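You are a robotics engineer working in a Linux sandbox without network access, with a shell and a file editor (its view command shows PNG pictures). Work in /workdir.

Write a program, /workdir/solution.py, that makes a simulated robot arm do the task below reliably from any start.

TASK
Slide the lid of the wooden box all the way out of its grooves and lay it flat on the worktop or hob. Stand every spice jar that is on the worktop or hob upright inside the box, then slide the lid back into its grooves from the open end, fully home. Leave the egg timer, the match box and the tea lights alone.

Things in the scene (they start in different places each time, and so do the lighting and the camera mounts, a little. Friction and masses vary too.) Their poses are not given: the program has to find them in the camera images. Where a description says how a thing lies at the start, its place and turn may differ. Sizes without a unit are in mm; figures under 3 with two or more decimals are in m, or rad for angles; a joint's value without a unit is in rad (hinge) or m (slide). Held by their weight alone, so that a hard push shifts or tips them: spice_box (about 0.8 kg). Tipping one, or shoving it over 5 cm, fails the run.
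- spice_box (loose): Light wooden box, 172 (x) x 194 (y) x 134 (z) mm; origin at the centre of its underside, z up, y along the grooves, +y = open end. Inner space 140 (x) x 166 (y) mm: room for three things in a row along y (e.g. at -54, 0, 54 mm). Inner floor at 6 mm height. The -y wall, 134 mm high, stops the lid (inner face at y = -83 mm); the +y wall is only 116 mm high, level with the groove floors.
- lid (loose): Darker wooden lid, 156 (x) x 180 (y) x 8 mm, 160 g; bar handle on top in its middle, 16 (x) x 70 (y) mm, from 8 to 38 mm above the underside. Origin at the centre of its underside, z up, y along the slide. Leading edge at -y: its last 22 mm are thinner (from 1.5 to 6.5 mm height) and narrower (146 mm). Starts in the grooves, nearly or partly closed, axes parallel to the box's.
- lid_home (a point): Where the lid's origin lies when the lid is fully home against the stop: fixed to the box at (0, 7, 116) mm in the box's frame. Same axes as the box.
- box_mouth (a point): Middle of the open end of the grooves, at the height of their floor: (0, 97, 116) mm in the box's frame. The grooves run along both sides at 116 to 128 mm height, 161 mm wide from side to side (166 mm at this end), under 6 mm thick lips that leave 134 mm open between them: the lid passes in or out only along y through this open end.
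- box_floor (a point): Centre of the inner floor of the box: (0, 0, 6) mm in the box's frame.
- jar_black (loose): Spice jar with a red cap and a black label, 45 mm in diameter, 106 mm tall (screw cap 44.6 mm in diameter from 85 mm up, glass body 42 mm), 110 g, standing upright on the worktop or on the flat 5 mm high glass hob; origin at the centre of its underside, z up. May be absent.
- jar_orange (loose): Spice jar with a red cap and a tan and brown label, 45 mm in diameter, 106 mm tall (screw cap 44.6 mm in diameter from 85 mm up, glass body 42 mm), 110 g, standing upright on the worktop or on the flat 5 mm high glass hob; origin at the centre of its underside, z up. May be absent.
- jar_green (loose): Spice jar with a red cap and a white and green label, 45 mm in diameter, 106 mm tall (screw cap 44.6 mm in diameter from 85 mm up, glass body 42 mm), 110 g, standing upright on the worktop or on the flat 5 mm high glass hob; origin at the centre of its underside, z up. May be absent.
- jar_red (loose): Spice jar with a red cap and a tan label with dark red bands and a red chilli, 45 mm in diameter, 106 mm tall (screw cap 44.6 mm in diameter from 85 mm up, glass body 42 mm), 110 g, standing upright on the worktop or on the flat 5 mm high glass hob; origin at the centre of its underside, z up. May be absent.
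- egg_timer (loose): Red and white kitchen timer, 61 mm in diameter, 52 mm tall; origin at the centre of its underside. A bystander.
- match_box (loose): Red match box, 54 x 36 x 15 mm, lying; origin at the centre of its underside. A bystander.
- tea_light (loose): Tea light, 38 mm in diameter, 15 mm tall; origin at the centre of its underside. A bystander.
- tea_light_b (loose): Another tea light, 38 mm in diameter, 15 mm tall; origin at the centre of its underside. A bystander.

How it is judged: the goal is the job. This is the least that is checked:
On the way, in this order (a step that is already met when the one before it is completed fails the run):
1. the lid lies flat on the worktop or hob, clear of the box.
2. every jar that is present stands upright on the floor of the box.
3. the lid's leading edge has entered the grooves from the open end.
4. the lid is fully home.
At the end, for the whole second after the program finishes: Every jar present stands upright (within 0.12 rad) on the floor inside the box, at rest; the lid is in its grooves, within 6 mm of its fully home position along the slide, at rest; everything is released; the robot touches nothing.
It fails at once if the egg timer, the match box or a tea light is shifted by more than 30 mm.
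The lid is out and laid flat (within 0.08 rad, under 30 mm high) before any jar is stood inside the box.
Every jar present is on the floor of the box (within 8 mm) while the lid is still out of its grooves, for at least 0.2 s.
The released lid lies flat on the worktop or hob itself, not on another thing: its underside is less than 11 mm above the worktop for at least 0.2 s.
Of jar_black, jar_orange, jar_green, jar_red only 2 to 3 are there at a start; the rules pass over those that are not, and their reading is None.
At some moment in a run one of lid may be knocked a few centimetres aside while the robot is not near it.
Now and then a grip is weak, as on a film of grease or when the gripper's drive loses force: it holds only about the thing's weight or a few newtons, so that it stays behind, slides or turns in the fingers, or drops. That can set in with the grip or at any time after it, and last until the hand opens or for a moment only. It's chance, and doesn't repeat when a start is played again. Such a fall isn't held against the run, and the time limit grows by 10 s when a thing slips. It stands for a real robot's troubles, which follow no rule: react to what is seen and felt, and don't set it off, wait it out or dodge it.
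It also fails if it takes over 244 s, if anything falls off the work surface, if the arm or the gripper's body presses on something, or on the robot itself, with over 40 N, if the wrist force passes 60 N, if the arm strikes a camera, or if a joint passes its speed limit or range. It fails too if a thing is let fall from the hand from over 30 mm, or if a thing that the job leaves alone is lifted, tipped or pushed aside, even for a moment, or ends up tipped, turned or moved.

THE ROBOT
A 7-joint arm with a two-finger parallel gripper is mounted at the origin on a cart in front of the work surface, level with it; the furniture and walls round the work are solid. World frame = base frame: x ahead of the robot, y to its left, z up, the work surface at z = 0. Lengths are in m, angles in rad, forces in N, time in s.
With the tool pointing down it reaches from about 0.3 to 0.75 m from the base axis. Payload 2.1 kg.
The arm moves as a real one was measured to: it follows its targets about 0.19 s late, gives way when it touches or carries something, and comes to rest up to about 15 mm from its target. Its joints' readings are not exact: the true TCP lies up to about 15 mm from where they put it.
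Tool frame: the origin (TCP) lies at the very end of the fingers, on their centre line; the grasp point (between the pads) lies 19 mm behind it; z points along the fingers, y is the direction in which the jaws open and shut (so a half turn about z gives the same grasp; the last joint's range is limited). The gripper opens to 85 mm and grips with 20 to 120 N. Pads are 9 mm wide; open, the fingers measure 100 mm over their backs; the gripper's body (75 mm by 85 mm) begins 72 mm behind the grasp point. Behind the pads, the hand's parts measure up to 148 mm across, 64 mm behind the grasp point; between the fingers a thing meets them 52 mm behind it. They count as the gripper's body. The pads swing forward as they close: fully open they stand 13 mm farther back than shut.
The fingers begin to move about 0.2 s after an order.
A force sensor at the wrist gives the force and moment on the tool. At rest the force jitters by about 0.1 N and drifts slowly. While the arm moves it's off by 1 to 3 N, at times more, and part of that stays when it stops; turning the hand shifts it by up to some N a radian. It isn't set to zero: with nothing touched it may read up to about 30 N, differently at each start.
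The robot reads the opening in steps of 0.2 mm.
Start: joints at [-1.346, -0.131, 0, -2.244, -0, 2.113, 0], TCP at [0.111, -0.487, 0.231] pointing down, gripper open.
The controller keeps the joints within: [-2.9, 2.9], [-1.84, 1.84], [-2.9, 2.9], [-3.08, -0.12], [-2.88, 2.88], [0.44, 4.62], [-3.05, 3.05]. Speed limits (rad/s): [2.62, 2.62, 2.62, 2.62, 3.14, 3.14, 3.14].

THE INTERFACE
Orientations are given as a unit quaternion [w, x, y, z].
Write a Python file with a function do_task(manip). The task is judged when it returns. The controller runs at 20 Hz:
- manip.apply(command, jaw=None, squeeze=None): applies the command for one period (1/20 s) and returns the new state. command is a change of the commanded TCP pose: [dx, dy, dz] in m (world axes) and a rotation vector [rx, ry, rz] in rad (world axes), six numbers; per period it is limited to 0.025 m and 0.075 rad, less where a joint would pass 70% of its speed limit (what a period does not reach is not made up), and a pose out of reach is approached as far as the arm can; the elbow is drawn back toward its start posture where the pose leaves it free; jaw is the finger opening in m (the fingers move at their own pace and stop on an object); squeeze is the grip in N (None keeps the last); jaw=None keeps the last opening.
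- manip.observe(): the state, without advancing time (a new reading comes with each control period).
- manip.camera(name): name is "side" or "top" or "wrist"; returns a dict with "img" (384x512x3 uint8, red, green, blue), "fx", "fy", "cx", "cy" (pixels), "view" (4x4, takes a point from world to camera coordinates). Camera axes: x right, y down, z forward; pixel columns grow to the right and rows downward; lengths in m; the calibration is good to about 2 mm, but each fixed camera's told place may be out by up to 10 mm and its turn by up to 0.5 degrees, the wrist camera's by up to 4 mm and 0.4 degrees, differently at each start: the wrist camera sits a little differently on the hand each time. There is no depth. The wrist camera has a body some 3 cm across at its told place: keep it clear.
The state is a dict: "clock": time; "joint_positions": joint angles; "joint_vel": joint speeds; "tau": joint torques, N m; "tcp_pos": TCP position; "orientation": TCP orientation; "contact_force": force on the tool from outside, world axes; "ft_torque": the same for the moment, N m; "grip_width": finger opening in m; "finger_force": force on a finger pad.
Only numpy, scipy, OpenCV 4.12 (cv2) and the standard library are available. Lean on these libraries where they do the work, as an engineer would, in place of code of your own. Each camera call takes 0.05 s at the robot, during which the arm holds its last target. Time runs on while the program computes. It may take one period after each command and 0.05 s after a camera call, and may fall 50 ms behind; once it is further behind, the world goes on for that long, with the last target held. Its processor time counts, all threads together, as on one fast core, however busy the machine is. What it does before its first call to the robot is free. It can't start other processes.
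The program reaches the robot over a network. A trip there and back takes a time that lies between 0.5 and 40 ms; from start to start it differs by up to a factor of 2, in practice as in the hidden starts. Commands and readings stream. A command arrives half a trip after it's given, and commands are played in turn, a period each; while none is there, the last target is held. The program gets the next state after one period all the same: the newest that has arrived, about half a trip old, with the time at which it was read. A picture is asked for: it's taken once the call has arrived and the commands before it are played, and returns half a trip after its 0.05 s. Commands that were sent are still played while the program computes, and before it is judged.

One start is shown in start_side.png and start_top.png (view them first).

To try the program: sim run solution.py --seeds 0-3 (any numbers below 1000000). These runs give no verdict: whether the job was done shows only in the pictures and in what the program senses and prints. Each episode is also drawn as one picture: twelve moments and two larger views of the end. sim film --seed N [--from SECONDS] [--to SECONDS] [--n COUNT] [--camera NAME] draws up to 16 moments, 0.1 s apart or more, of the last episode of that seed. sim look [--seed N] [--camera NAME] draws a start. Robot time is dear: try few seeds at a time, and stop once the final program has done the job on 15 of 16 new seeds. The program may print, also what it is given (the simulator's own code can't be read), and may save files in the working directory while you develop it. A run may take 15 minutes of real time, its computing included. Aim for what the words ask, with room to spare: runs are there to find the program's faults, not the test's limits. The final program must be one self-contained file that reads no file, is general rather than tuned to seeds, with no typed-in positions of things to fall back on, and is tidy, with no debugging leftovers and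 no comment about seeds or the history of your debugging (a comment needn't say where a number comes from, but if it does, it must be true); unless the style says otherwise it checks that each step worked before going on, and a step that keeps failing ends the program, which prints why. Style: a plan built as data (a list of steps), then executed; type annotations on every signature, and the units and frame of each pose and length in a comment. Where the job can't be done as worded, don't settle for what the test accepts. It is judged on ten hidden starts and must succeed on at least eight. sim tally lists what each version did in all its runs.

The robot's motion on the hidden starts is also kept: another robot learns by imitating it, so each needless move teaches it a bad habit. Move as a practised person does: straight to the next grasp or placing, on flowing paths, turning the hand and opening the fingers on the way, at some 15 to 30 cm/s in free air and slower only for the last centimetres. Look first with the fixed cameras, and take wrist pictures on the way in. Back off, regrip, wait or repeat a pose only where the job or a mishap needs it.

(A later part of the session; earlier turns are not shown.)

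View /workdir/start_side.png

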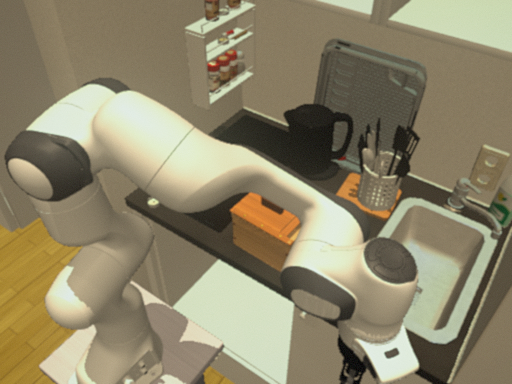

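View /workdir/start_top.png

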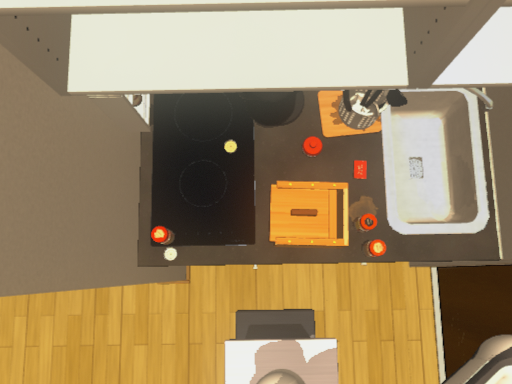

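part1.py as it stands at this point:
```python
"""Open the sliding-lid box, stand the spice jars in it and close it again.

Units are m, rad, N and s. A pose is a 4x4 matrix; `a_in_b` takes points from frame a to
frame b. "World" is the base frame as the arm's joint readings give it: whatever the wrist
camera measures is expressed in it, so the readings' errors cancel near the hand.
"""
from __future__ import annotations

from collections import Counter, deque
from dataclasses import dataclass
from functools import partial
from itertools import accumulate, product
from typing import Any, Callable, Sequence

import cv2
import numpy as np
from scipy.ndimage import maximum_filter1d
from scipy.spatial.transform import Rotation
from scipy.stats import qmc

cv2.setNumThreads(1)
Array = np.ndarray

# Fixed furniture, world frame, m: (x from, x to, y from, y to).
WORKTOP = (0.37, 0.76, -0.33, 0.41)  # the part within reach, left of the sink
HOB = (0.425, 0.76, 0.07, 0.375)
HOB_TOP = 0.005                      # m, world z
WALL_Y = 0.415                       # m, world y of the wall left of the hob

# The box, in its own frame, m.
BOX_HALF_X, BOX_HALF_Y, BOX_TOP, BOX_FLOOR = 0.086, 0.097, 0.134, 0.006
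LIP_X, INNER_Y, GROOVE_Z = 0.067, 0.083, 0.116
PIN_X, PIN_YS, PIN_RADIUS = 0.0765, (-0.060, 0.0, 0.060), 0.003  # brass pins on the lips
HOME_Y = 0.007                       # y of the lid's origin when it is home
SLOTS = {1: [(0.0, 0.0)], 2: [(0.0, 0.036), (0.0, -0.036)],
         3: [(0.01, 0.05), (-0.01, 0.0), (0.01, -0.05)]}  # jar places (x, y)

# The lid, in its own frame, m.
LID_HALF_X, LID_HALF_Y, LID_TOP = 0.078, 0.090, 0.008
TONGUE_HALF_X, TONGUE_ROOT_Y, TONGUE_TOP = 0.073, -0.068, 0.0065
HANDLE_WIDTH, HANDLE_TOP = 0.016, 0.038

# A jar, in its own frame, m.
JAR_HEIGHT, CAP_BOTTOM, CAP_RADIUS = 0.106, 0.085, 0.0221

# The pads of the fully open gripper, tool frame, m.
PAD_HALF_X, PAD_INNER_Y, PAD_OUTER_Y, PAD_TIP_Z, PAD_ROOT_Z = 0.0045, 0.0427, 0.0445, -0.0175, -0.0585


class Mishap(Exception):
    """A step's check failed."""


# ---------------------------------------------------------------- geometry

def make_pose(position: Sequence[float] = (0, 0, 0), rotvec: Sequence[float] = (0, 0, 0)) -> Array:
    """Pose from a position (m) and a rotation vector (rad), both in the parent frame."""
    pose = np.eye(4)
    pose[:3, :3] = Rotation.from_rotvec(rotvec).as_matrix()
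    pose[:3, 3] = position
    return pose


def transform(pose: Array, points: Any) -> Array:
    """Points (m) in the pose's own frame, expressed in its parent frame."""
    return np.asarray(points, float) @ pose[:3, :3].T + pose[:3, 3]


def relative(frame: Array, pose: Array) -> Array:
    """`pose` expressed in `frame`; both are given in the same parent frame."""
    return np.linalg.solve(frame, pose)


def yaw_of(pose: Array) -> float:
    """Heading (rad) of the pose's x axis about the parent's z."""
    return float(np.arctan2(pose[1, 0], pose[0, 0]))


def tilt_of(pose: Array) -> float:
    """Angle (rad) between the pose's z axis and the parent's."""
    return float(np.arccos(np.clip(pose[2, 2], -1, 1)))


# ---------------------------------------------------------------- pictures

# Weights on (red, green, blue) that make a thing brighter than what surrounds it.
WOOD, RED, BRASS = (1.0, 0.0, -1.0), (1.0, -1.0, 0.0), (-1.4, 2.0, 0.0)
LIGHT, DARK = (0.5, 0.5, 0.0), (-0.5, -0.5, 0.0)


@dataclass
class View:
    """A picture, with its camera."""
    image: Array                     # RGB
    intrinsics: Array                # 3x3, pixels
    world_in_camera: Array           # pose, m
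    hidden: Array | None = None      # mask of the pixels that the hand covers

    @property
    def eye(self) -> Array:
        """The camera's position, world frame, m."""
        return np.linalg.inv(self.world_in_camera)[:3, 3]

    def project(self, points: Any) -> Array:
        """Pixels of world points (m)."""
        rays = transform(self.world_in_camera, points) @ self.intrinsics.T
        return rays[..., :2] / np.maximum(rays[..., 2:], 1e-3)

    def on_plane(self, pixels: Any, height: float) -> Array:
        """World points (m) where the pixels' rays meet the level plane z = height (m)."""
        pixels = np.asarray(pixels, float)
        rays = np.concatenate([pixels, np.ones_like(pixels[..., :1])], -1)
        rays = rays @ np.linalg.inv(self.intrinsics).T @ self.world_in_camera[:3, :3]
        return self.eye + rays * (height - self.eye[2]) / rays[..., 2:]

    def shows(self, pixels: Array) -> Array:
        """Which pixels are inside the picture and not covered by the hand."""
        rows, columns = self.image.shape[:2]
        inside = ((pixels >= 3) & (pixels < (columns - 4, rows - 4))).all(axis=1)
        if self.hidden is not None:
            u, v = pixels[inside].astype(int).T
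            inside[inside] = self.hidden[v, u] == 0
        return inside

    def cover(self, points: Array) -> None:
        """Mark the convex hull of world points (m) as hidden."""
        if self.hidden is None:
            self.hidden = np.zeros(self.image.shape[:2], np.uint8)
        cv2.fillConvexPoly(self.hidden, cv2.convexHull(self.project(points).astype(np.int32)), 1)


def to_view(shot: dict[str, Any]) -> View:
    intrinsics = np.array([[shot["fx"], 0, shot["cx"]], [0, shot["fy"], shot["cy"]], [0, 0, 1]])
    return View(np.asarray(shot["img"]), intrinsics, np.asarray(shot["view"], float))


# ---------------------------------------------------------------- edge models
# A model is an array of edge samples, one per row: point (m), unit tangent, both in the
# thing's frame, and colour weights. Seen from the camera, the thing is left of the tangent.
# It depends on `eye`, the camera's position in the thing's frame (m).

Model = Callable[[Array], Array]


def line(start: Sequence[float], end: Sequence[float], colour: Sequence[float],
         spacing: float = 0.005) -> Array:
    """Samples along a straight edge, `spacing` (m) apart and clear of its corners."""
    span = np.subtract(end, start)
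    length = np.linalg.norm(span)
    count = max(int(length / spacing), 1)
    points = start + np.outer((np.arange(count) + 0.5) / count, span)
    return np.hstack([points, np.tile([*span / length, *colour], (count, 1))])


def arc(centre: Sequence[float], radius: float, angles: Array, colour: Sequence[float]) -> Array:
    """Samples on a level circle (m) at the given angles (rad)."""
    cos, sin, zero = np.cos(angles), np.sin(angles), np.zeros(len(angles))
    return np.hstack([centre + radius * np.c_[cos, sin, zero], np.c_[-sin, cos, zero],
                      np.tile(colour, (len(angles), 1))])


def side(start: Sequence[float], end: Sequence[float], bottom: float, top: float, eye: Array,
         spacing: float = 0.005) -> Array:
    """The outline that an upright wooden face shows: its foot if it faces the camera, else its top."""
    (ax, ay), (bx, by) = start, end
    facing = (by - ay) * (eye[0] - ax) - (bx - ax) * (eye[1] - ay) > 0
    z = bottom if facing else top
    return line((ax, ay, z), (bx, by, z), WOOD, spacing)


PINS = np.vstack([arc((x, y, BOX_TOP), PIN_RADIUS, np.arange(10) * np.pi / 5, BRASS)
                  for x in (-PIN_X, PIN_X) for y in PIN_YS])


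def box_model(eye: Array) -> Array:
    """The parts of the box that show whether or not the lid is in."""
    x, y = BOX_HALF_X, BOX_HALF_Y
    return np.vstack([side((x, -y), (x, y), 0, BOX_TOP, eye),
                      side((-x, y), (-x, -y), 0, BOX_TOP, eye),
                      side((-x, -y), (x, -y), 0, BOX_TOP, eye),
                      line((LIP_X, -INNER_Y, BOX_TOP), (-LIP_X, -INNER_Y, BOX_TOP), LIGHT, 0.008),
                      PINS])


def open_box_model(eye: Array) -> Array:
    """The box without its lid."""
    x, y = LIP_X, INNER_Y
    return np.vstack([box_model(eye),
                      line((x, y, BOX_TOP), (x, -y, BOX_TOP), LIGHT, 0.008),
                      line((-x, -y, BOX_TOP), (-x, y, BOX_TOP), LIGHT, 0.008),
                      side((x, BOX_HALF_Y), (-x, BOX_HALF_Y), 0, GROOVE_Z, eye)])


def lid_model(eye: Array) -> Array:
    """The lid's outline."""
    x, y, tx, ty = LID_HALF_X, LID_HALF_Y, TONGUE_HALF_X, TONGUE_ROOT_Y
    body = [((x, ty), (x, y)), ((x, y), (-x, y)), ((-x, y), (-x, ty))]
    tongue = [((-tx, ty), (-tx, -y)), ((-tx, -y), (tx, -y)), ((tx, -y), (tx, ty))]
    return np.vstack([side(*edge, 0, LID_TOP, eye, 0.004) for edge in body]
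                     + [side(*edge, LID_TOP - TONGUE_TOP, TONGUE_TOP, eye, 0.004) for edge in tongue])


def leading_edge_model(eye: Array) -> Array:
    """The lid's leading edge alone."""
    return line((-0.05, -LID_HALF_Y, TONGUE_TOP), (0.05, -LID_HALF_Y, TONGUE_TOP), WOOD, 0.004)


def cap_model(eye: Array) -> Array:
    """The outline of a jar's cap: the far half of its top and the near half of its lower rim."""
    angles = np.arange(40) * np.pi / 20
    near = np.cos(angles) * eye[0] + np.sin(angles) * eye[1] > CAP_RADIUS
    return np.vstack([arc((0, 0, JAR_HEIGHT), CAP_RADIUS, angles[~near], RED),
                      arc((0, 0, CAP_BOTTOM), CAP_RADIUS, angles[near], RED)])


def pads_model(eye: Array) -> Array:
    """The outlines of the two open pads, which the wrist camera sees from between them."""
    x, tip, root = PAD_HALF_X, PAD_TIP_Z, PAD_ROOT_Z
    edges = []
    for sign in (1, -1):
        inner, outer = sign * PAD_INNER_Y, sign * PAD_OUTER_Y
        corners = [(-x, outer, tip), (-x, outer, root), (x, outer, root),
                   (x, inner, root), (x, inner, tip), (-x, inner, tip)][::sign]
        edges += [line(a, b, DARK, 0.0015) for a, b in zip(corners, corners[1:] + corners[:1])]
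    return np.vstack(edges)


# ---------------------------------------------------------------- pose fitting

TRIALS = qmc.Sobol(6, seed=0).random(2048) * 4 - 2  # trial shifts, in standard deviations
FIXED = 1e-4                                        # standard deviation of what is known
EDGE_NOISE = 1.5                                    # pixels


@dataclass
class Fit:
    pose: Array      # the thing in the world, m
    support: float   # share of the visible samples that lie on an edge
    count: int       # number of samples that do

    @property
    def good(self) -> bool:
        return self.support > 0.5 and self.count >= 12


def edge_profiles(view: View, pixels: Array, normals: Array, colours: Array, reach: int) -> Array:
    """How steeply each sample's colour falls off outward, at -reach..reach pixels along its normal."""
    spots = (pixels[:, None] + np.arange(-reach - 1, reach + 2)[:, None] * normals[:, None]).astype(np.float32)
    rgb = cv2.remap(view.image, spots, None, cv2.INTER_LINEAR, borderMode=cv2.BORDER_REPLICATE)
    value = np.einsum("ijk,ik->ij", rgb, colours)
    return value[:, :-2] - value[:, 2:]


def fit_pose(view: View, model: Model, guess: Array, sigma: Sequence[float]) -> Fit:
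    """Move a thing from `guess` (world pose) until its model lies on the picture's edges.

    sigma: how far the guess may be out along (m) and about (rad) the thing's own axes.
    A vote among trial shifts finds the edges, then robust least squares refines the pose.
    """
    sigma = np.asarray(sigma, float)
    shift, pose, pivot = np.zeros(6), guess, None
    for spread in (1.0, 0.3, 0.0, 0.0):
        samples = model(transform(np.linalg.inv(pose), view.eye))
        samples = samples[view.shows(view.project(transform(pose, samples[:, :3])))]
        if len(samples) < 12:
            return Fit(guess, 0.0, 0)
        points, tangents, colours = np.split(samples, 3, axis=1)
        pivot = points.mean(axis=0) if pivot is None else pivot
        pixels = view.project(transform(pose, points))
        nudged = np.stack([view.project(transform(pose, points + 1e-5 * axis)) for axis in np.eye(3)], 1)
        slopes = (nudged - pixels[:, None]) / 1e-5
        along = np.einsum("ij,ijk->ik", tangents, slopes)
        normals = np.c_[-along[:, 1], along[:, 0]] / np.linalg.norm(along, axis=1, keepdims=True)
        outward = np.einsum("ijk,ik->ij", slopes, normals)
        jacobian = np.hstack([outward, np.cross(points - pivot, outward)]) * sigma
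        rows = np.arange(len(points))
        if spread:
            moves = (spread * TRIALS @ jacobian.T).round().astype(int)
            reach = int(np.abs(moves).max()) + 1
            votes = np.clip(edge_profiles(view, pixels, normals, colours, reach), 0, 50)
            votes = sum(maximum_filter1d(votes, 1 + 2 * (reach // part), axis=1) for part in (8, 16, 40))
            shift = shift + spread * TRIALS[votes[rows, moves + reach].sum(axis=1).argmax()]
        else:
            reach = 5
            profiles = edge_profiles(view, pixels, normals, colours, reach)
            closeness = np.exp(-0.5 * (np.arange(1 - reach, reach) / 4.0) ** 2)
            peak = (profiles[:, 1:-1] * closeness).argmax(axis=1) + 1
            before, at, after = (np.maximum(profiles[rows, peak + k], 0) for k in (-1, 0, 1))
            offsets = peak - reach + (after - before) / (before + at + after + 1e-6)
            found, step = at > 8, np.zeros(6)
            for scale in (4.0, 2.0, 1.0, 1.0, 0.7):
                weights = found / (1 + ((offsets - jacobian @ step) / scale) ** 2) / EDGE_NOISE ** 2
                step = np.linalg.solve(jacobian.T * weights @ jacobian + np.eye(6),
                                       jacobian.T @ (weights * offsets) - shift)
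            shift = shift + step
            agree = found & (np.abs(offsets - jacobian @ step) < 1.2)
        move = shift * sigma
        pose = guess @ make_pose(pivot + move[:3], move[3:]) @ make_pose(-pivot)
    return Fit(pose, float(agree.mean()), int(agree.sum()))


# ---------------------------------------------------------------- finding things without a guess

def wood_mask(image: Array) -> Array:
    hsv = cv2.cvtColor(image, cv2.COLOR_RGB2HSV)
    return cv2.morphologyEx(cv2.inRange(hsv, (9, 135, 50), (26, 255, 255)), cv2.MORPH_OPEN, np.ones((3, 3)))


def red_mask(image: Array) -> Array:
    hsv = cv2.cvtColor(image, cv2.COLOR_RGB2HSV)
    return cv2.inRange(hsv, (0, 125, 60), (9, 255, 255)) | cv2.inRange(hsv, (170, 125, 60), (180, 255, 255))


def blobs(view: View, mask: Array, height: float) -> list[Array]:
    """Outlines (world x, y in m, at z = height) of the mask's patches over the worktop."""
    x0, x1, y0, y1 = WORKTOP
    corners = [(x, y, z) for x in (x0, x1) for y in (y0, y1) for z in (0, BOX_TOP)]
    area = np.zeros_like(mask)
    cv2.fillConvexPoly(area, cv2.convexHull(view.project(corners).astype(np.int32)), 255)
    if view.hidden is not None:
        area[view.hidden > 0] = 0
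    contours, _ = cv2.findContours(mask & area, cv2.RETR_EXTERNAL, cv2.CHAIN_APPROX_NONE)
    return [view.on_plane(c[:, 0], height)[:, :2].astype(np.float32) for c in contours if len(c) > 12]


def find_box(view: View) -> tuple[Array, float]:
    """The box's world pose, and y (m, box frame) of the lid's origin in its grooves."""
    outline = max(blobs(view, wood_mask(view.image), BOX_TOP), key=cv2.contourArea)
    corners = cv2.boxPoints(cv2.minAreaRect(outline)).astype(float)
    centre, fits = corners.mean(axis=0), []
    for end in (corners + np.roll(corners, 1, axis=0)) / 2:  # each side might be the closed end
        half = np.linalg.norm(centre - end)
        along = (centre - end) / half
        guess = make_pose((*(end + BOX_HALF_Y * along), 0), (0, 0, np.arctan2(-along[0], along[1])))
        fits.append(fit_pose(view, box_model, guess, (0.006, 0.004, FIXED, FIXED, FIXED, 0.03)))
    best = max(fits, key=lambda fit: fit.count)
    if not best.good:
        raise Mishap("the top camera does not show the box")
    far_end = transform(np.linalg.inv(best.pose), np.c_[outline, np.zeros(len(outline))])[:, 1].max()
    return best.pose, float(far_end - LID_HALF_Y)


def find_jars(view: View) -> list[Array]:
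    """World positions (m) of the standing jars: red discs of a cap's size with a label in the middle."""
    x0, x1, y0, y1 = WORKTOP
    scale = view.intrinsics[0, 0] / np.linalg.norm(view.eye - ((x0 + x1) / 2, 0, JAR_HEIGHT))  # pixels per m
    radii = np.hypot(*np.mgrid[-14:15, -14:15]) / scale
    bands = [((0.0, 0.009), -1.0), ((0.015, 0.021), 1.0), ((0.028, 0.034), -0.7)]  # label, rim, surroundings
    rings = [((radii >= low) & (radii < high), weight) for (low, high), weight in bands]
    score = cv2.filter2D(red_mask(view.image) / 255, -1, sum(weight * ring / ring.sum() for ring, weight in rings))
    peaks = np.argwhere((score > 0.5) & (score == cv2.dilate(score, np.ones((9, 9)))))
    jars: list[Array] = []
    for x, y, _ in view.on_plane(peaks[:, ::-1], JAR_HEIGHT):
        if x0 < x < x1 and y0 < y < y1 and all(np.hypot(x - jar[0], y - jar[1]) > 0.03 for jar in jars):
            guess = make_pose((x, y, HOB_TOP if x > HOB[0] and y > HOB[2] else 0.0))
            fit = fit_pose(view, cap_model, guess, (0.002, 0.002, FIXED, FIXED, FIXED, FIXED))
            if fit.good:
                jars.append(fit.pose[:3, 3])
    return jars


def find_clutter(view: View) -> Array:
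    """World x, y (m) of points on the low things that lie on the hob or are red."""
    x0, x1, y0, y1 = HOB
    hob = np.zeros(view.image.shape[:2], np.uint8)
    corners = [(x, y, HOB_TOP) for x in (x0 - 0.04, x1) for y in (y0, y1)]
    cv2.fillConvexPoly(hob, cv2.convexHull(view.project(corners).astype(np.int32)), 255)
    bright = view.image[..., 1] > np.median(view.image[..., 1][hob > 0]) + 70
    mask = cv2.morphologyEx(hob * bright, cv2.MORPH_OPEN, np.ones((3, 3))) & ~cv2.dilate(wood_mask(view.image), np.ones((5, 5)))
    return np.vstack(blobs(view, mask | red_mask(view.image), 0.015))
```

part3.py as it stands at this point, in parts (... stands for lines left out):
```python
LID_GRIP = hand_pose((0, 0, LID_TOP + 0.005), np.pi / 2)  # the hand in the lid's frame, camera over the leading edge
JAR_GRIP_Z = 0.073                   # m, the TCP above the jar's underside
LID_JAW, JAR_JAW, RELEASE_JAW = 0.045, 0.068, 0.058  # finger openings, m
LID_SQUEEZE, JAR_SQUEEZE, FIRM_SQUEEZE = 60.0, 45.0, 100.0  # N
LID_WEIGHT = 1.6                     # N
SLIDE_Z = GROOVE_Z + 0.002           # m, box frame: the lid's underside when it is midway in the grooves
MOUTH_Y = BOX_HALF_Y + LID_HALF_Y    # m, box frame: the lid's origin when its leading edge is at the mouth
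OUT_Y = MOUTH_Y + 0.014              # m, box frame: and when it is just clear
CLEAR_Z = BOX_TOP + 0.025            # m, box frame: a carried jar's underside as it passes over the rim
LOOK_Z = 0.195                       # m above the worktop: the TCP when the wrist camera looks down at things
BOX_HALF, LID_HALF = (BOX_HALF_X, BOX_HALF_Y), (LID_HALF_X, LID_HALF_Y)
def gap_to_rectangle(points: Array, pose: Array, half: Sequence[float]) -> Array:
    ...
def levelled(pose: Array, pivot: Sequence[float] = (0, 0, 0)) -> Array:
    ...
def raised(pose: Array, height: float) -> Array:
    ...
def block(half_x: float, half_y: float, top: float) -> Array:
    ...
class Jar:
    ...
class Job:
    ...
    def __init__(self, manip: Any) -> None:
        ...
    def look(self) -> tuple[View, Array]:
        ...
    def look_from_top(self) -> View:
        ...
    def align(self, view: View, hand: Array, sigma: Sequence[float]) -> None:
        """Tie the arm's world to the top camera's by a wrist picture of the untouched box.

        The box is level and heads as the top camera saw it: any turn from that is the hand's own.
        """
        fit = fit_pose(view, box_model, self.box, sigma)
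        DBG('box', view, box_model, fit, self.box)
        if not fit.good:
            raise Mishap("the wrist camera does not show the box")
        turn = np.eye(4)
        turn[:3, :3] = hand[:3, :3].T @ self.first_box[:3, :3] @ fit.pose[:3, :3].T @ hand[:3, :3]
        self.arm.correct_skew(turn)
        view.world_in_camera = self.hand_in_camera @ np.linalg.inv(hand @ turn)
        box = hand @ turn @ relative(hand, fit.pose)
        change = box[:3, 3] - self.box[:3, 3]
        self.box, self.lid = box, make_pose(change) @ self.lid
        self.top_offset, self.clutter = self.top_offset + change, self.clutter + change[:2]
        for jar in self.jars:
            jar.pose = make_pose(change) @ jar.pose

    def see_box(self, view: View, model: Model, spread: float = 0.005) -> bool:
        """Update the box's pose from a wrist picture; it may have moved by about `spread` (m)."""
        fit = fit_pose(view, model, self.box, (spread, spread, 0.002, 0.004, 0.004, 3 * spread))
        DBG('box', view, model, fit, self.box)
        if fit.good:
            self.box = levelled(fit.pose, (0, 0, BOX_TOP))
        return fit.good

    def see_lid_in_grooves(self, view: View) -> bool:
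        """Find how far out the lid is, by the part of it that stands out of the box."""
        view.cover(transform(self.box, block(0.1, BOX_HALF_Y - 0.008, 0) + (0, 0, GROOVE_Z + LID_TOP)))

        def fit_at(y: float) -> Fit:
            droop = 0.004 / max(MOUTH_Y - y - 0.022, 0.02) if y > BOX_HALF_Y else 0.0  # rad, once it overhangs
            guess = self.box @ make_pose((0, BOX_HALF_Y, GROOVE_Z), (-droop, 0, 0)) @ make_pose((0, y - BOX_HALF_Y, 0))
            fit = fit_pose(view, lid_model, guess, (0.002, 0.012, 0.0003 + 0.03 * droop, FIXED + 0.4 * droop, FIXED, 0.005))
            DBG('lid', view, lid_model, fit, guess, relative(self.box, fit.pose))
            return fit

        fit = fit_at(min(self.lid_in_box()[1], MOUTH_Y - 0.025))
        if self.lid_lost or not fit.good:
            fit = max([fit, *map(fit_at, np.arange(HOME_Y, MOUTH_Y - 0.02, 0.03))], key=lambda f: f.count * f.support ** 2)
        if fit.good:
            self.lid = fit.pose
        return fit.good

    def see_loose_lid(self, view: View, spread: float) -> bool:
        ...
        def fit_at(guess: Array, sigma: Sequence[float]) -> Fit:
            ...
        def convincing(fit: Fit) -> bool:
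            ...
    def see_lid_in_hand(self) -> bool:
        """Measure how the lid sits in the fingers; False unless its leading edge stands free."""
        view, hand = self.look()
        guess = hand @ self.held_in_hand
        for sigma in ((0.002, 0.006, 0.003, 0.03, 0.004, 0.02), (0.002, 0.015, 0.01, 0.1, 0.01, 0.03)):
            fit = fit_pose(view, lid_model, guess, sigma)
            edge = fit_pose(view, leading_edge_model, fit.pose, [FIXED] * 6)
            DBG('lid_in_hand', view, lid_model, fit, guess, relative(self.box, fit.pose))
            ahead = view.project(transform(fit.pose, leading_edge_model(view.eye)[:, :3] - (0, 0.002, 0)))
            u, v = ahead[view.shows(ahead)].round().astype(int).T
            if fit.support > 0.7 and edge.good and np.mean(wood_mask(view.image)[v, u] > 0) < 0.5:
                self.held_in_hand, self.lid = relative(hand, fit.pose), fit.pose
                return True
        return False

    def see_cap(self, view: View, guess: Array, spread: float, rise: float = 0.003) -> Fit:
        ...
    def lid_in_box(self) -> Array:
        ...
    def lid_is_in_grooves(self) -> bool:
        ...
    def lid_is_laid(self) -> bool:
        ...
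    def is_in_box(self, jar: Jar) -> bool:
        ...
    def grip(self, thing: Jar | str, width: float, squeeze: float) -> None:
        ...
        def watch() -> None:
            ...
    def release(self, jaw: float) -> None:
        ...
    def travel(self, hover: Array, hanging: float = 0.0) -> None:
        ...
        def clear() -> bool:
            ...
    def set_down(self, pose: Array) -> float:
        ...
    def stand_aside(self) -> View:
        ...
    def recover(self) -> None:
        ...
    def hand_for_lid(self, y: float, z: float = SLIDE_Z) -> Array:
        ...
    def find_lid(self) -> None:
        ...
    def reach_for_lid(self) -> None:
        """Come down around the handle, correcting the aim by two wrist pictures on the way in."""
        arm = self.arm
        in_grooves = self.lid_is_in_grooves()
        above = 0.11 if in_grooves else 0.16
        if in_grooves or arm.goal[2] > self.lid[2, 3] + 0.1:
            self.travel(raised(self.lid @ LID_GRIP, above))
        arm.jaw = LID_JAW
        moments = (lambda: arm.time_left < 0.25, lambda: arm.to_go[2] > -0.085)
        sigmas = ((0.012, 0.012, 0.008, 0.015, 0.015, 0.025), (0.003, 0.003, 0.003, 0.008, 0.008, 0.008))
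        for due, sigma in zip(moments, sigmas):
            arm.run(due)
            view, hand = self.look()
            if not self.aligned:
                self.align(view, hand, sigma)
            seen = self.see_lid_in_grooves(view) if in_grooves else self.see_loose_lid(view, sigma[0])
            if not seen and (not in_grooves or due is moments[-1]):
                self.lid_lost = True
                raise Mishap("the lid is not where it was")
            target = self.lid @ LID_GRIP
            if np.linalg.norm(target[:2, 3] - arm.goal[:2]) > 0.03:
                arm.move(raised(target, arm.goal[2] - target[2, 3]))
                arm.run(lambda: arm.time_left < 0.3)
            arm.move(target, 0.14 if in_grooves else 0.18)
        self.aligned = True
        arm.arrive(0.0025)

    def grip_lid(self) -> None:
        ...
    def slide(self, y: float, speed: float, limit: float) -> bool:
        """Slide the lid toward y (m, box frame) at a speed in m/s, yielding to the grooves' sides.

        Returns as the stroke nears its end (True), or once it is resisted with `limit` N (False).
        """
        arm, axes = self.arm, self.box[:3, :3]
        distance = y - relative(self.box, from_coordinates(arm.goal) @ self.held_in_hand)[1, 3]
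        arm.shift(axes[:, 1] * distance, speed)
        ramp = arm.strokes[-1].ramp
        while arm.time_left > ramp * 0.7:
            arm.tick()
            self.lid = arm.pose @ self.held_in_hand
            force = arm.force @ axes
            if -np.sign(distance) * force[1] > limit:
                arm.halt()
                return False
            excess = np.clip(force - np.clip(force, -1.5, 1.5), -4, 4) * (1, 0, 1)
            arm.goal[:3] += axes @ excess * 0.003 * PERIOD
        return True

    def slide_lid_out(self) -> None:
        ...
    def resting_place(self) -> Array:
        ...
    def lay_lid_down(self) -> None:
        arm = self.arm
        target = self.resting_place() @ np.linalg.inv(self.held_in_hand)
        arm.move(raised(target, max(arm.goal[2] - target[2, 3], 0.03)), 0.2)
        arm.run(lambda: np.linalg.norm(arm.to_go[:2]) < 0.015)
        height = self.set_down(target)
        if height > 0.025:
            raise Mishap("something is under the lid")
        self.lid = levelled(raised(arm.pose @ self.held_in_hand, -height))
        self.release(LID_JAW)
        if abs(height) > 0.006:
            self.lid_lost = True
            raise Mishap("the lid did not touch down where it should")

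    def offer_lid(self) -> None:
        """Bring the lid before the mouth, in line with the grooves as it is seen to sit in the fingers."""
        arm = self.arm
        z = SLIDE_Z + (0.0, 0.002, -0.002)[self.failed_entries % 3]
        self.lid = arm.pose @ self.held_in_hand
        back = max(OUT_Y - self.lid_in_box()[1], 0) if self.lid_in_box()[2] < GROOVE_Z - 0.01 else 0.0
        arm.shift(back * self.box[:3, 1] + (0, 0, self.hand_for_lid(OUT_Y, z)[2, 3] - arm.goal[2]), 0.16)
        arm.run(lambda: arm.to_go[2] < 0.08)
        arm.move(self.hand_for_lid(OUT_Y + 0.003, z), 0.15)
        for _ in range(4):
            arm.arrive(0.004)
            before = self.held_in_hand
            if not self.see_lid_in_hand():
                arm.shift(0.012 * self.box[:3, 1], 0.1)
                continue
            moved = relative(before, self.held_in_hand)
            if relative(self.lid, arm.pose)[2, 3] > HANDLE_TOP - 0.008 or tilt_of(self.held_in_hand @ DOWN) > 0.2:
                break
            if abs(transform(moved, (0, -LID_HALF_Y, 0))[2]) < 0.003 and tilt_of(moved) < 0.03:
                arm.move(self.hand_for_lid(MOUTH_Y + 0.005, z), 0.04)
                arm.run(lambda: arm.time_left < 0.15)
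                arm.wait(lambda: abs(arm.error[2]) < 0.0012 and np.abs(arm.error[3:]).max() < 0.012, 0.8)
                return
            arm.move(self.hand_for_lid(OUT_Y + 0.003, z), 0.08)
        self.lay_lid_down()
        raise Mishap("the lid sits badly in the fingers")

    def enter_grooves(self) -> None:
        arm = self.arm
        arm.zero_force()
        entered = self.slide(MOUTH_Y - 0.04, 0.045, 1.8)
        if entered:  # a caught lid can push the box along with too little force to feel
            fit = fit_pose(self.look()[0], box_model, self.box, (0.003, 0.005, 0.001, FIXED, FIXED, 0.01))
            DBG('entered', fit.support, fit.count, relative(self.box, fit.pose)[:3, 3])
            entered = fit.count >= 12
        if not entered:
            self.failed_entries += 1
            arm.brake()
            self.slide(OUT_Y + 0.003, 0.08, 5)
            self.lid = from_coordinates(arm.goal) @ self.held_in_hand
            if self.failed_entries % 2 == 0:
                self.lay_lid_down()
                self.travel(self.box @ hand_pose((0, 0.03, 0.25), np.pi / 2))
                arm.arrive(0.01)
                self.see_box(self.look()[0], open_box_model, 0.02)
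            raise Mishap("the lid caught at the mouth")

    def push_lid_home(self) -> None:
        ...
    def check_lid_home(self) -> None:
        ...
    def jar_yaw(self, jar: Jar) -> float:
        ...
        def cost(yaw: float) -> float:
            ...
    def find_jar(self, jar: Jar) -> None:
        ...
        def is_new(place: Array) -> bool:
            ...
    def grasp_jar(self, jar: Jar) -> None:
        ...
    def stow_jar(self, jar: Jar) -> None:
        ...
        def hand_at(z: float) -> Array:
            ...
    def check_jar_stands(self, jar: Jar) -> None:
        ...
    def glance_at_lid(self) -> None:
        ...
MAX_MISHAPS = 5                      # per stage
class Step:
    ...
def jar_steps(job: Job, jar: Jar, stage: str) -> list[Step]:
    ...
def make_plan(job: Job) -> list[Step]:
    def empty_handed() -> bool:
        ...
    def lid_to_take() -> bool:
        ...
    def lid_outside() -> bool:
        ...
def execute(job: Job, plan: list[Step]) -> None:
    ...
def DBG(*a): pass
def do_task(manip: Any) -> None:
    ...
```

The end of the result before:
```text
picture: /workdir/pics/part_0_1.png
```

```bash
cd /workdir; python3 viz.py r_3383727 l 25.9 30 2;python3 viz.py r_3692292 l 44.3 46.5 2; python3 viz.py r_3692292 l 14.8 15.3 1
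```

```text
25.99 [ 494   76  135   -5  -11 1561] e [  3   0   0  -5 -11  -5] F [ 0.2  0.2 -0.2] w 13.4 ff 59
26.15 [ 492   75  136   -3   -5 1564] e [ 1  2  0 -3 -5 -1] F [ 0.5  0.8 -0.4] w 13.4 ff 59
26.25 [ 491   73  136   -3   -1 1564] e [ 0  3 -1 -2 -1  2] F [0.4 0.3 0. ] w 13.4 ff 59
26.35 [ 491   69  135   -3    1 1561] e [ 0  3 -1 -1  1  3] F [ 0.6  0.  -0.4] w 13.4 ff 59
26.45 [ 491   65  136   -4    3 1558] e [ 0  3 -2 -1  3  3] F [ 0.6  0.1 -0.4] w 13.4 ff 59
26.55 [ 491   62  136   -4    3 1556] e [ 0  1 -2  0  3  1] F [ 0.3 -0.4 -0.2] w 13.4 ff 59
26.65 [ 491   62  136   -4    3 1556] e [ 1  1 -1  0  2  0] F [ 0.2  0.  -0.4] w 13.4 ff 59
26.75 [ 491   62  137   -4    2 1556] e [ 1  0 -1  0  2  1] F [ 0.2  0.1 -0.1] w 13.4 ff 59
26.85 [ 491   61  137   -4    1 1556] e [1 2 0 0 1 1] F [ 0.2  0.6 -0.1] w 13.4 ff 59
26.95 [ 491   58  138   -4    1 1557] e [1 3 0 0 1 1] F [ 0.2  0.3 -0.3] w 13.4 ff 59
27.05 [ 491   53  138   -3    1 1556] e [1 4 0 0 1 1] F [ 0.5 -0.   0.1] w 13.4 ff 59
27.15 [ 491   49  138   -3    1 1556] e [0 4 0 0 1 1] F [-0.   0.  -0.2] w 13.4 ff 59
27.25 [ 491   45  138   -3    2 1556] e [0 4 0 0 2 0] F [-0.1  0.9 -0.4] w 13.4 ff 59
27.35 [ 490   40  138   -3    2 1555] e [0 4 0 0 2 0] F [-0.3  0.5  0.1] w 13.4 ff 59
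27.45 [ 490   36  138   -3    3 1555] e [-1  4  0  0  3  0] F [ 0.1  0.4 -0.4] w 13.4 ff 59
27.55 [ 490   31  138   -3    3 1556] e [0 4 0 0 3 0] F [ 0.7  0.6 -0.9] w 13.4 ff 59
27.65 [ 490   27  138   -3    2 1556] e [0 4 1 1 2 1] F [ 0.9  0.2 -0.2] w 13.4 ff 59
27.75 [ 491   23  139   -3    2 1556] e [0 4 1 1 1 1] F [ 0.8  0.6 -0.3] w 13.4 ff 59
27.90 [ 491   18  139   -3    2 1556] e [0 2 1 1 2 0] F [ 1.3  0.2 -0.6] w 13.4 ff 59
28.00 [ 491   16  138   -3    2 1557] e [0 6 1 1 2 2] F [ 1.1  1.3 -0.3] w 13.4 ff 59
28.10 [ 491    9  138   -2    3 1558] e [ 0 10  1  1  3  3] F [ 1.4  1.2 -0.6] w 13.4 ff 59
28.20 [ 490   -3  138   -2    3 1557] e [ 0 10  1  1  3  2] F [ 1.5 -0.1 -0.7] w 13.4 ff 59
28.30 [ 490  -18  138   -2    4 1555] e [0 9 1 2 3 0] F [ 0.7  0.5 -1. ] w 13.4 ff 59
28.40 [ 489  -31  138   -1    4 1554] e [-1  8  1  2  4 -2] F [ 1.8  0.5 -1. ] w 13.4 ff 59
28.50 [ 488  -44  138   -1    4 1553] e [-2  8  1  2  4 -2] F [ 1.3  1.4 -2.1] w 13.4 ff 59
28.60 [ 487  -56  138   -1    5 1553] e [-3  9  1  2  4 -3] F [ 1.1  0.7 -2.6] w 13.4 ff 59
28.70 [ 486  -68  138   -1    4 1554] e [-4 10  1  3  4 -2] F [ 1.5  1.6 -1.5] w 13.4 ff 59
28.80 [ 486  -80  138   -1    2 1555] e [-4 11  1  2  2  0] F [ 1.3  1.1 -0.5] w 13.4 ff 59
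28.90 [ 486  -93  138   -2    1 1556] e [-4 11  1  1  0  1] F [ 1.7  1.6 -1.1] w 13.4 ff 59
29.00 [ 486 -105  138   -3    0 1556] e [-4  8  1  0  0  1] F [ 1.1 -0.3 -0.5] w 13.4 ff 59
29.10 [ 487 -113  138   -4    0 1556] e [-3  4  1 -1  0  1] F [ 0.4 -0.1  0.1] w 13.4 ff 59
29.20 [ 487 -117  137   -4    1 1557] e [-3  3  0 -1  0  2] F [-0.5  0.3 -0.3] w 13.4 ff 59
29.30 [ 487 -120  137   -4    1 1558] e [-3  2  0 -1  1  3] F [-0.9  2.4  1. ] w 13.4 ff 59
29.40 [ 487 -121  136   -3    1 1559] e [ 0 -1  0  1  0  0] F [-0.6  2.3  0.6] w 13.4 ff 59
29.50 [ 487 -122  136   -2    1 1559] e [ 1 -1  0  2  0  0] F [-0.1  1.3  0.4] w 13.4 ff 59
29.60 [ 488 -122  136   -2    1 1559] e [ 1 -1  0  2  0  0] F [0.2 0.2 1.9] w 19.4 ff 0
29.70 [ 488 -122  137   -2    0 1559] e [ 1 -1  0  2 -1  0] F [0.2 0.1 1.9] w 34.4 ff 0
29.80 [ 488 -122  137   -2    0 1559] e [ 1 -1 -1  2 -2  0] F [-0.1  0.2  1.5] w 44.8 ff 0
29.90 [ 488 -122  139   -2   -3 1559] e [ 2 -1 -6  2 -5  0] F [ 0.7 -0.7  0.8] w 45.0 ff 0
30.00 [ 489 -121  149    0   -1 1560] e [  2   0 -14   3  -2   1] F [-0.5 -0.2  0.4] w 45.0 ff 0
44.36 [ 530   52  139   -8    3 1671] e [-1  1  1 -3  4  2] F [ 1.2  0.4 -0.7] w 13.4 ff 59
44.46 [ 530   50  139   -8    4 1672] e [-1  5  1 -3  4  3] F [ 1.   1.8 -0.6] w 13.4 ff 59
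44.56 [ 531   43  139   -8    4 1674] e [-2  9  1 -4  4  5] F [ 1.7  1.9 -0.4] w 13.4 ff 59
44.66 [ 532   30  139   -8    4 1672] e [-2 10  1 -3  4  4] F [ 0.9  1.3 -2.2] w 13.4 ff 59
44.76 [ 533   16  139   -7    4 1670] e [-3  8  1 -2  5  1] F [ 1.   0.6 -2.2] w 13.4 ff 59
44.86 [ 533    3  139   -6    5 1668] e [-4  8  1 -1  5 -1] F [ 1.9 -0.2 -2.4] w 13.4 ff 59
44.96 [ 534  -10  139   -5    3 1668] e [-5  8  1  0  3 -1] F [ 1.7  0.3 -1.6] w 13.4 ff 59
45.06 [ 535  -22  139   -4    0 1668] e [-5  9  1  1  0 -1] F [ 1.6  0.7 -1. ] w 13.4 ff 59
45.16 [ 537  -34  139   -4   -1 1669] e [-5 10  2  1 -1  0] F [1.4 1.  0.2] w 13.4 ff 59
45.26 [ 539  -47  139   -4   -2 1669] e [-4 10  1  1 -2  0] F [ 1.1  1.1 -0.2] w 13.4 ff 59
45.36 [ 540  -60  139   -5   -4 1669] e [-4 10  1  0 -3  0] F [0.5 0.8 0.6] w 13.4 ff 59
45.46 [ 542  -72  138   -5   -4 1670] e [-3  6  1  0 -4  1] F [-0.  -0.   0.7] w 13.4 ff 59
45.56 [ 543  -79  138   -5   -4 1671] e [-3  3  0  0 -4  2] F [ 0.1 -0.3  0.5] w 13.4 ff 59
45.66 [ 543  -83  137   -5   -3 1672] e [-2  2 -1 -1 -3  3] F [-0.7  0.2 -0.1] w 13.4 ff 59
45.76 [ 544  -85  136   -6   -2 1673] e [-2  2 -1 -1 -2  4] F [-1.4  1.8  1.1] w 13.4 ff 60
45.86 [ 544  -86  136   -4   -2 1672] e [-2  4 -1  1 -1  3] F [-1.1  1.9  0.5] w 13.4 ff 59
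45.96 [ 545  -87  137   -2   -1 1671] e [ 1 -1  0  1  0 -1] F [0.2 1.4 0.2] w 13.4 ff 59
46.06 [ 545  -87  137   -2   -1 1671] e [ 1 -1  0  1  0 -1] F [-0.9  0.2  0.2] w 13.4 ff 59
46.16 [ 545  -87  137   -2   -2 1671] e [ 1 -1  1  1  0 -1] F [0.  0.1 2.2] w 26.8 ff 0
46.26 [ 545  -87  137   -2   -2 1672] e [ 1 -1  0  2  0  0] F [-0.1  0.   2. ] w 41.8 ff 0
46.36 [ 546  -86  138   -2   -3 1672] e [ 1  0 -3  2 -1  0] F [-0.   0.2  0.9] w 45.0 ff 0
46.46 [ 547  -86  143   -1   -6 1673] e [  3   0 -10   2  -4   1] F [-0.6  0.5  0.5] w 45.0 ff 0
14.83 [ 545   -4  234   -2   -4 1684] e [-4 10 -3 -2 -4  3] F [  2.6   0.5 -13. ] w 42.7 ff 46
14.88 [ 546   -9  235   -2   -5 1686] e [-5 14 -2 -2 -5  6] F [  3.    0.1 -12. ] w 42.7 ff 46
14.93 [ 547  -15  236   -2   -6 1685] e [-5 14 -1 -2 -6  7] F [  2.6  -0.7 -13. ] w 42.7 ff 46
14.98 [ 548  -22  237   -2   -6 1684] e [-5 13  0 -2 -6  6] F [ 0.2 -1.4  0.9] w 43.4 ff 24
15.03 [ 549  -29  237   -1   -6 1681] e [-5 10  1 -1 -6  4] F [ 0.4 -2.6  0.7] w 43.9 ff 11
15.08 [ 550  -34  237   -1   -6 1679] e [-5  6  4 -1 -6  2] F [ 0.8 -2.1  1.5] w 43.9 ff 10
15.13 [ 549  -37  235    1   -2 1677] e [-5  3  7  1 -2  0] F [-0.9 -2.1  0.7] w 40.9 ff 105
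15.18 [ 549  -38  232    2    2 1677] e [-5  1 10  2  2 -1] F [-0.2 -1.4  0.5] w 40.9 ff 105
15.23 [ 549  -39  226    2    4 1677] e [-5  1 13  2  4  0] F [-0.4 -0.8  0.7] w 40.9 ff 105
15.28 [ 550  -40  219    3    6 1677] e [-4  0 15  3  6  0] F [-0.1 -0.   0.6] w 40.9 ff 105
```

```bash
cd /workdir; python3 - <<'E'
def rep(s,a,b):
    assert s.count(a)==1,(s.count(a),a); return s.replace(a,b)
s=open('part1.py').read()
a=s.index("@dataclass\nclass Fit");b=s.index("def edge_profiles")
s=s[:a]+'''@dataclass
class Fit:
    pose: Array      # the thing in the world, m
    samples: Array   # the model's samples that the picture shows
    agree: Array     # which of them lie on an edge

    @property
    def count(self) -> int:
        return int(self.agree.sum())

    @property
    def support(self) -> float:
        return self.count / max(len(self.agree), 1)

    @property
    def good(self) -> bool:
        return self.support > 0.5 and self.count >= 12


'''+s[b:]
s=rep(s,"return Fit(guess, 0.0, 0)","return Fit(guess, samples, np.zeros(len(samples), bool))")
s=rep(s,"    return Fit(pose, float(agree.mean()), int(agree.sum()))\n",'''    return Fit(pose, samples, agree)


def fit_box(view: View, model: Model, guess: Array, sigma: Sequence[float]) -> Fit | None:
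    """`fit_pose` for the box in a wrist picture. Its edges look alike along y, so the pins must match."""
    for shift in (0.0, -1.5, 1.5):
        fit = fit_pose(view, model, guess @ make_pose((0, shift * sigma[1], 0)), sigma)
        DBG('box', view, model, fit, guess)
        pins = fit.agree[(fit.samples[:, 6:] == BRASS).all(axis=1)]
        DBG('pins', int(pins.sum()), len(pins))
        if fit.support > 0.45 and pins.sum() >= max(8, 0.45 * len(pins)):
            return fit
    return None
''')
a=s.index("def leading_edge_model");b=s.index("def cap_model")
s=s[:a]+s[b:]
open('part1.py','w').write(s)

s=open('part3.py').read()
s=rep(s,'''        fit = fit_pose(view, box_model, self.box, sigma)
        DBG('box', view, box_model, fit, self.box)
        if not fit.good:
''','''        fit = fit_box(view, box_model, self.box, sigma)
        if fit is None:
''')
s=rep(s,'''        fit = fit_pose(view, model, self.box, (spread, spread, 0.002, 0.004, 0.004, 3 * spread))
        DBG('box', view, model, fit, self.box)
        if fit.good:
            self.box = levelled(fit.pose, (0, 0, BOX_TOP))
        return fit.good
''','''        fit = fit_box(view, model, self.box, (spread, spread, 0.002, 0.004, 0.004, 2 * spread))
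        if fit:
            self.box = levelled(fit.pose, fit.samples[:, :3].mean(axis=0))
        return fit is not None
''')
s=rep(s,'''        view.cover(transform(self.box, block(0.1, BOX_HALF_Y - 0.008, 0) + (0, 0, GROOVE_Z + LID_TOP)))
''','''        view.cover(transform(self.box, block(0.1, 0.11, 0) + (0, BOX_HALF_Y - 0.118, GROOVE_Z + LID_TOP)))
''')
s=rep(s,"if self.lid_lost or not fit.good:","if self.lid_lost or (len(fit.samples) >= 12 and not fit.good):")
s=rep(s,"            edge = fit_pose(view, leading_edge_model, fit.pose, [FIXED] * 6)\n","")
a=s.index("            ahead = view.project(");b=s.index("                self.held_in_hand, self.lid =")
s=s[:a]+'''            edge = np.linspace((-0.05, -LID_HALF_Y, TONGUE_TOP), (0.05, -LID_HALF_Y, TONGUE_TOP), 20)
            ahead, behind = (view.colours(transform(fit.pose, edge + (0, y, 0))) @ WOOD for y in (-0.002, 0.002))
            if fit.support > 0.65 and np.median(ahead - 0.6 * behind) < 0:
'''+s[b:]
s=rep(s,"(0.012, 0.012, 0.008, 0.015, 0.015, 0.025)","(0.014, 0.014, 0.006, 0.015, 0.015, 0.025)")
s=rep(s,'''        arm.jaw = LID_JAW
        moments =''','''        arm.jaw = LID_JAW
        if not in_grooves and relative(self.box, arm.pose)[1, 3] < BOX_HALF_Y:
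            # The joints' errors change along the way, so the mouth is measured from near it.
            arm.run(lambda: relative(self.box, arm.pose)[1, 3] > 0.125 or arm.time_left < 0.35)
            self.see_box(self.look()[0], open_box_model, 0.004)
        moments =''')
s=rep(s,"np.clip(force, -1.5, 1.5), -4, 4)","np.clip(force, -give, give), -4, 4)")
s=rep(s,"        ramp = arm.strokes[-1].ramp\n","        ramp, give = arm.strokes[-1].ramp, np.array([0.8, 0, 1.3])  # s; N in the box's axes\n")
s=rep(s,'''        if height > 0.025:
            raise''','''        if height > 0.025:
            arm.shift((0, 0, 0.02), 0.1)
            arm.run()
            raise''')
s=rep(s,"MOUTH_Y + 0.005, z), 0.04","MOUTH_Y + 0.007, z), 0.04")
a=s.index("        if entered:  # a caught");b=s.index("        if not entered")
s=s[:a]+'''        # A caught lid can push the box along with too little force to feel: its pins must have stayed.
        entered = entered and self.see_box(self.look()[0], box_model, 0.003)
'''+s[b:]
s=rep(s,'''JAR_HEIGHT)
        view, _ = self.look()
        fit = self.see_cap''','''JAR_HEIGHT + 0.025)
        view, _ = self.look()
        view.cover(transform(self.box, block(BOX_HALF_X, 0.008, BOX_TOP) - (0, INNER_Y + 0.007, 0)))
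        fit = self.see_cap''')
open('part3.py','w').write(s)
s=open('part1.py').read()
s=rep(s,"    def on_plane(",'''    def colours(self, points: Array) -> Array:
        """RGB at the pixels of world points (m)."""
        return cv2.remap(self.image, self.project(points)[None].astype(np.float32), None, cv2.INTER_LINEAR)[0]

    def on_plane(''')
open('part1.py','w').write(s)
E
cat > summ.sh <<'E'
grep 'seed.*: \|peaks\|Done\|Gave\|WEAK\|END\|the box, \|stowing\|Error\|File\|stop ' ${1:-out.txt} | grep -v '== ' | sed 's/(forces.*limit)//' | cut -c1-170
E
sim run dev.py --seeds 1,8-14 > out.txt; sh summ.sh; grep pins out.txt | awk '{printf "%s/%s ",$3,$4}'
```

```text
seed 1: ran (60.29 s, 0.12 s of it while the program computed)
  peaks : {'wrist_N': 6.07, 'joint_speed': 0.25}
    stowing jar 3, stand it in the box: the wrist camera does not show the box
    closing the box, enter the grooves: the lid caught at the mouth
    closing the box, enter the grooves: the lid caught at the mouth
    closing the box, enter the grooves: the lid caught at the mouth
    closing the box, enter the grooves: the lid caught at the mouth
    closing the box, enter the grooves: the lid caught at the mouth
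    Gave up: closing the box failed 5 times.
    WEAK 17.38 20.04 53 [33, 32, 32, 32, 32, 32, 32, 32, 32, 32, 32, 32]
    END 58.925 r_6104606
seed 8: ran (59.65 s, 0.07 s of it while the program computed)
  peaks : {'wrist_N': 6.26, 'joint_speed': 0.42}
    closing the box, enter the grooves: the lid caught at the mouth
    closing the box, enter the grooves: the lid caught at the mouth
    closing the box, enter the grooves: the lid caught at the mouth
    closing the box, enter the grooves: the lid caught at the mouth
    closing the box, enter the grooves: the lid caught at the mouth
    Gave up: closing the box failed 5 times.
    END 58.275 r_6507736
seed 9: ran (62.29 s, 0.11 s of it while the program computed)
  peaks : {'wrist_N': 13.92, 'joint_speed': 0.25}
    closing the box, enter the grooves: the lid caught at the mouth
    closing the box, enter the grooves: the lid caught at the mouth
    closing the box, enter the grooves: the lid caught at the mouth
    closing the box, enter the grooves: the lid caught at the mouth
    closing the box, enter the grooves: the lid caught at the mouth
    Gave up: closing the box failed 5 times.
    WEAK 18.68 21.62 59 [23, 19, 19, 19, 19, 19, 19, 19, 19, 19, 19, 19]
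    END 60.9333 r_6663532
seed 10: ran (65.47 s, 0.17 s of it while the program computed)
  peaks : {'wrist_N': 5.65, 'joint_speed': 0.24}
    stowing jar 1, stand it in the box: it is not between the fingers
    stowing jar 3, stand it in the box: the wrist camera does not show the box
    stowing jar 3, stand it in the box: the wrist camera does not show the box
    closing the box, enter the grooves: the lid caught at the mouth
    closing the box, enter the grooves: the lid caught at the mouth
    closing the box, enter the grooves: the lid caught at the mouth
    closing the box, enter the grooves: the lid caught at the mouth
    closing the box, enter the grooves: the lid caught at the mouth
    Gave up: closing the box failed 5 times.
    WEAK 10.48 10.52 2 [15]
    END 64.0917 r_6356733
seed 11: ran (16.34 s)
  peaks : {'wrist_N': 4.39, 'joint_speed': 0.39}
    opening the box, slide the lid out: it is not between the fingers
    opening the box, reach for the lid: the lid is not where it was
    opening the box, find the lid again: no camera shows the lid
    opening the box, find the lid again: no camera shows the lid
    opening the box, find the lid again: no camera shows the lid
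    Gave up: opening the box failed 5 times.
    WEAK 4.37 4.82 9 [10, 3, 3]
    END 15.0417 r_6949682
seed 12: ran (61.88 s)
  peaks : {'wrist_N': 6.16, 'joint_speed': 0.24}
    opening the box, lay the lid down: the lid did not touch down where it should
    closing the box, enter the grooves: the lid caught at the mouth
    closing the box, enter the grooves: the lid caught at the mouth
    closing the box, enter the grooves: the lid caught at the mouth
    closing the box, enter the grooves: the lid caught at the mouth
    closing the box, enter the grooves: the lid caught at the mouth
    Gave up: closing the box failed 5 times.
    WEAK 6.16 25.08 4 [32]
    END 60.5833 r_7558018
seed 13: ran (57.77 s, 0.05 s of it while the program computed)
  peaks : {'wrist_N': 6.24, 'joint_speed': 0.24}
    closing the box, enter the grooves: the lid caught at the mouth
    closing the box, enter the grooves: the lid caught at the mouth
    closing the box, enter the grooves: the lid caught at the mouth
    closing the box, enter the grooves: the lid caught at the mouth
    closing the box, enter the grooves: the lid caught at the mouth
    Gave up: closing the box failed 5 times.
    END 56.4667 r_7645569
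seed 14: ran (59.25 s, 0.1 s of it while the program computed)
  peaks : {'wrist_N': 27.66, 'joint_speed': 0.38}
    stowing jar 1, stand it in the box: the jar met something above the box's floor
    stowing jar 1, stand it in the box: the jar met something above the box's floor
    stowing jar 2, stand it in the box: it is not between the fingers
    closing the box, enter the grooves: the lid caught at the mouth
    closing the box, enter the grooves: the lid caught at the mouth
    closing the box, enter the grooves: the lid caught at the mouth
    closing the box, enter the grooves: the lid caught at the mouth
    closing the box, enter the grooves: the lid caught at the mouth
    Gave up: closing the box failed 5 times.
    WEAK 10.82 20.73 7 [17, 25]
    END 57.9 r_7985715
seed 1 drawn, picture: /workdir/pics/film_46_1.png
seed 8 drawn, picture: /workdir/pics/film_46_8.png
seed 9 drawn, picture: /workdir/pics/film_46_9.png
seed 10 drawn, picture: /workdir/pics/film_46_10.png
seed 11 drawn, picture: /workdir/pics/film_46_11.png
seed 12 drawn, picture: /workdir/pics/film_46_12.png
seed 13 drawn, picture: /workdir/pics/film_46_13.png
seed 14 drawn, picture: /workdir/pics/film_46_14.png
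5/50 29/60 27/60 31/50 30/50 10/30 10/30 11/30 10/30 10/30 10/30 18/40 7/20 7/20 8/20 4/20 4/20 4/20 47/60 11/20 6/20 6/20 5/20 5/20 5/20 5/20 40/60 12/22 47/60 27/60 35/40 43/50 15/30 13/20 4/20 3/20 5/20 4/20 3/20 5/20 50/60 10/24 10/24 11/24 4/20 4/20 4/20 4/20 4/20 4/20 53/60 17/33 4/20 3/20 1/20 48/54 19/40 32/40 52/60 11/25 11/27 15/27 10/20 4/20 4/20 5/20 48/60 17/26 4/20 5/20 4/20 4/20 5/20 5/20 50/60 11/20 32/57 31/60 44/60 42/54 14/37 15/37 14/37 11/37 14/37 14/37 17/40 17/40 16/40 13/40 12/40 17/40 15/40 17/40 19/40 7/20 7/20 8/20 4/20 0/20 5/20 40/60 13/22 4/20 4/20 5/20 5/20 4/20 5/20 39/60 13/26 43/60 43/60 36/57 28/60 27/43 34/45 16/34 9/20 6/20 4/20 4/20 47/60 12/20 4/20 4/20 5/20 5/20 5/20 4/20 39/60 11/20 30/58 20/40 31/52 23/44 16/30 6/20 0/20 6/20 5/20 0/20 5/20 42/60 12/20 4/20 4/20 4/20 41/60 11/20 3/50 30/60 29/60 41/60 45/60 44/60 18/36 7/20 7/20 7/20 2/20 3/20 2/20 57/60 11/20 5/20 4/20 4/20 4/20 4/20 3/20 52/60 9/20 5/20 3/20 4/20
```

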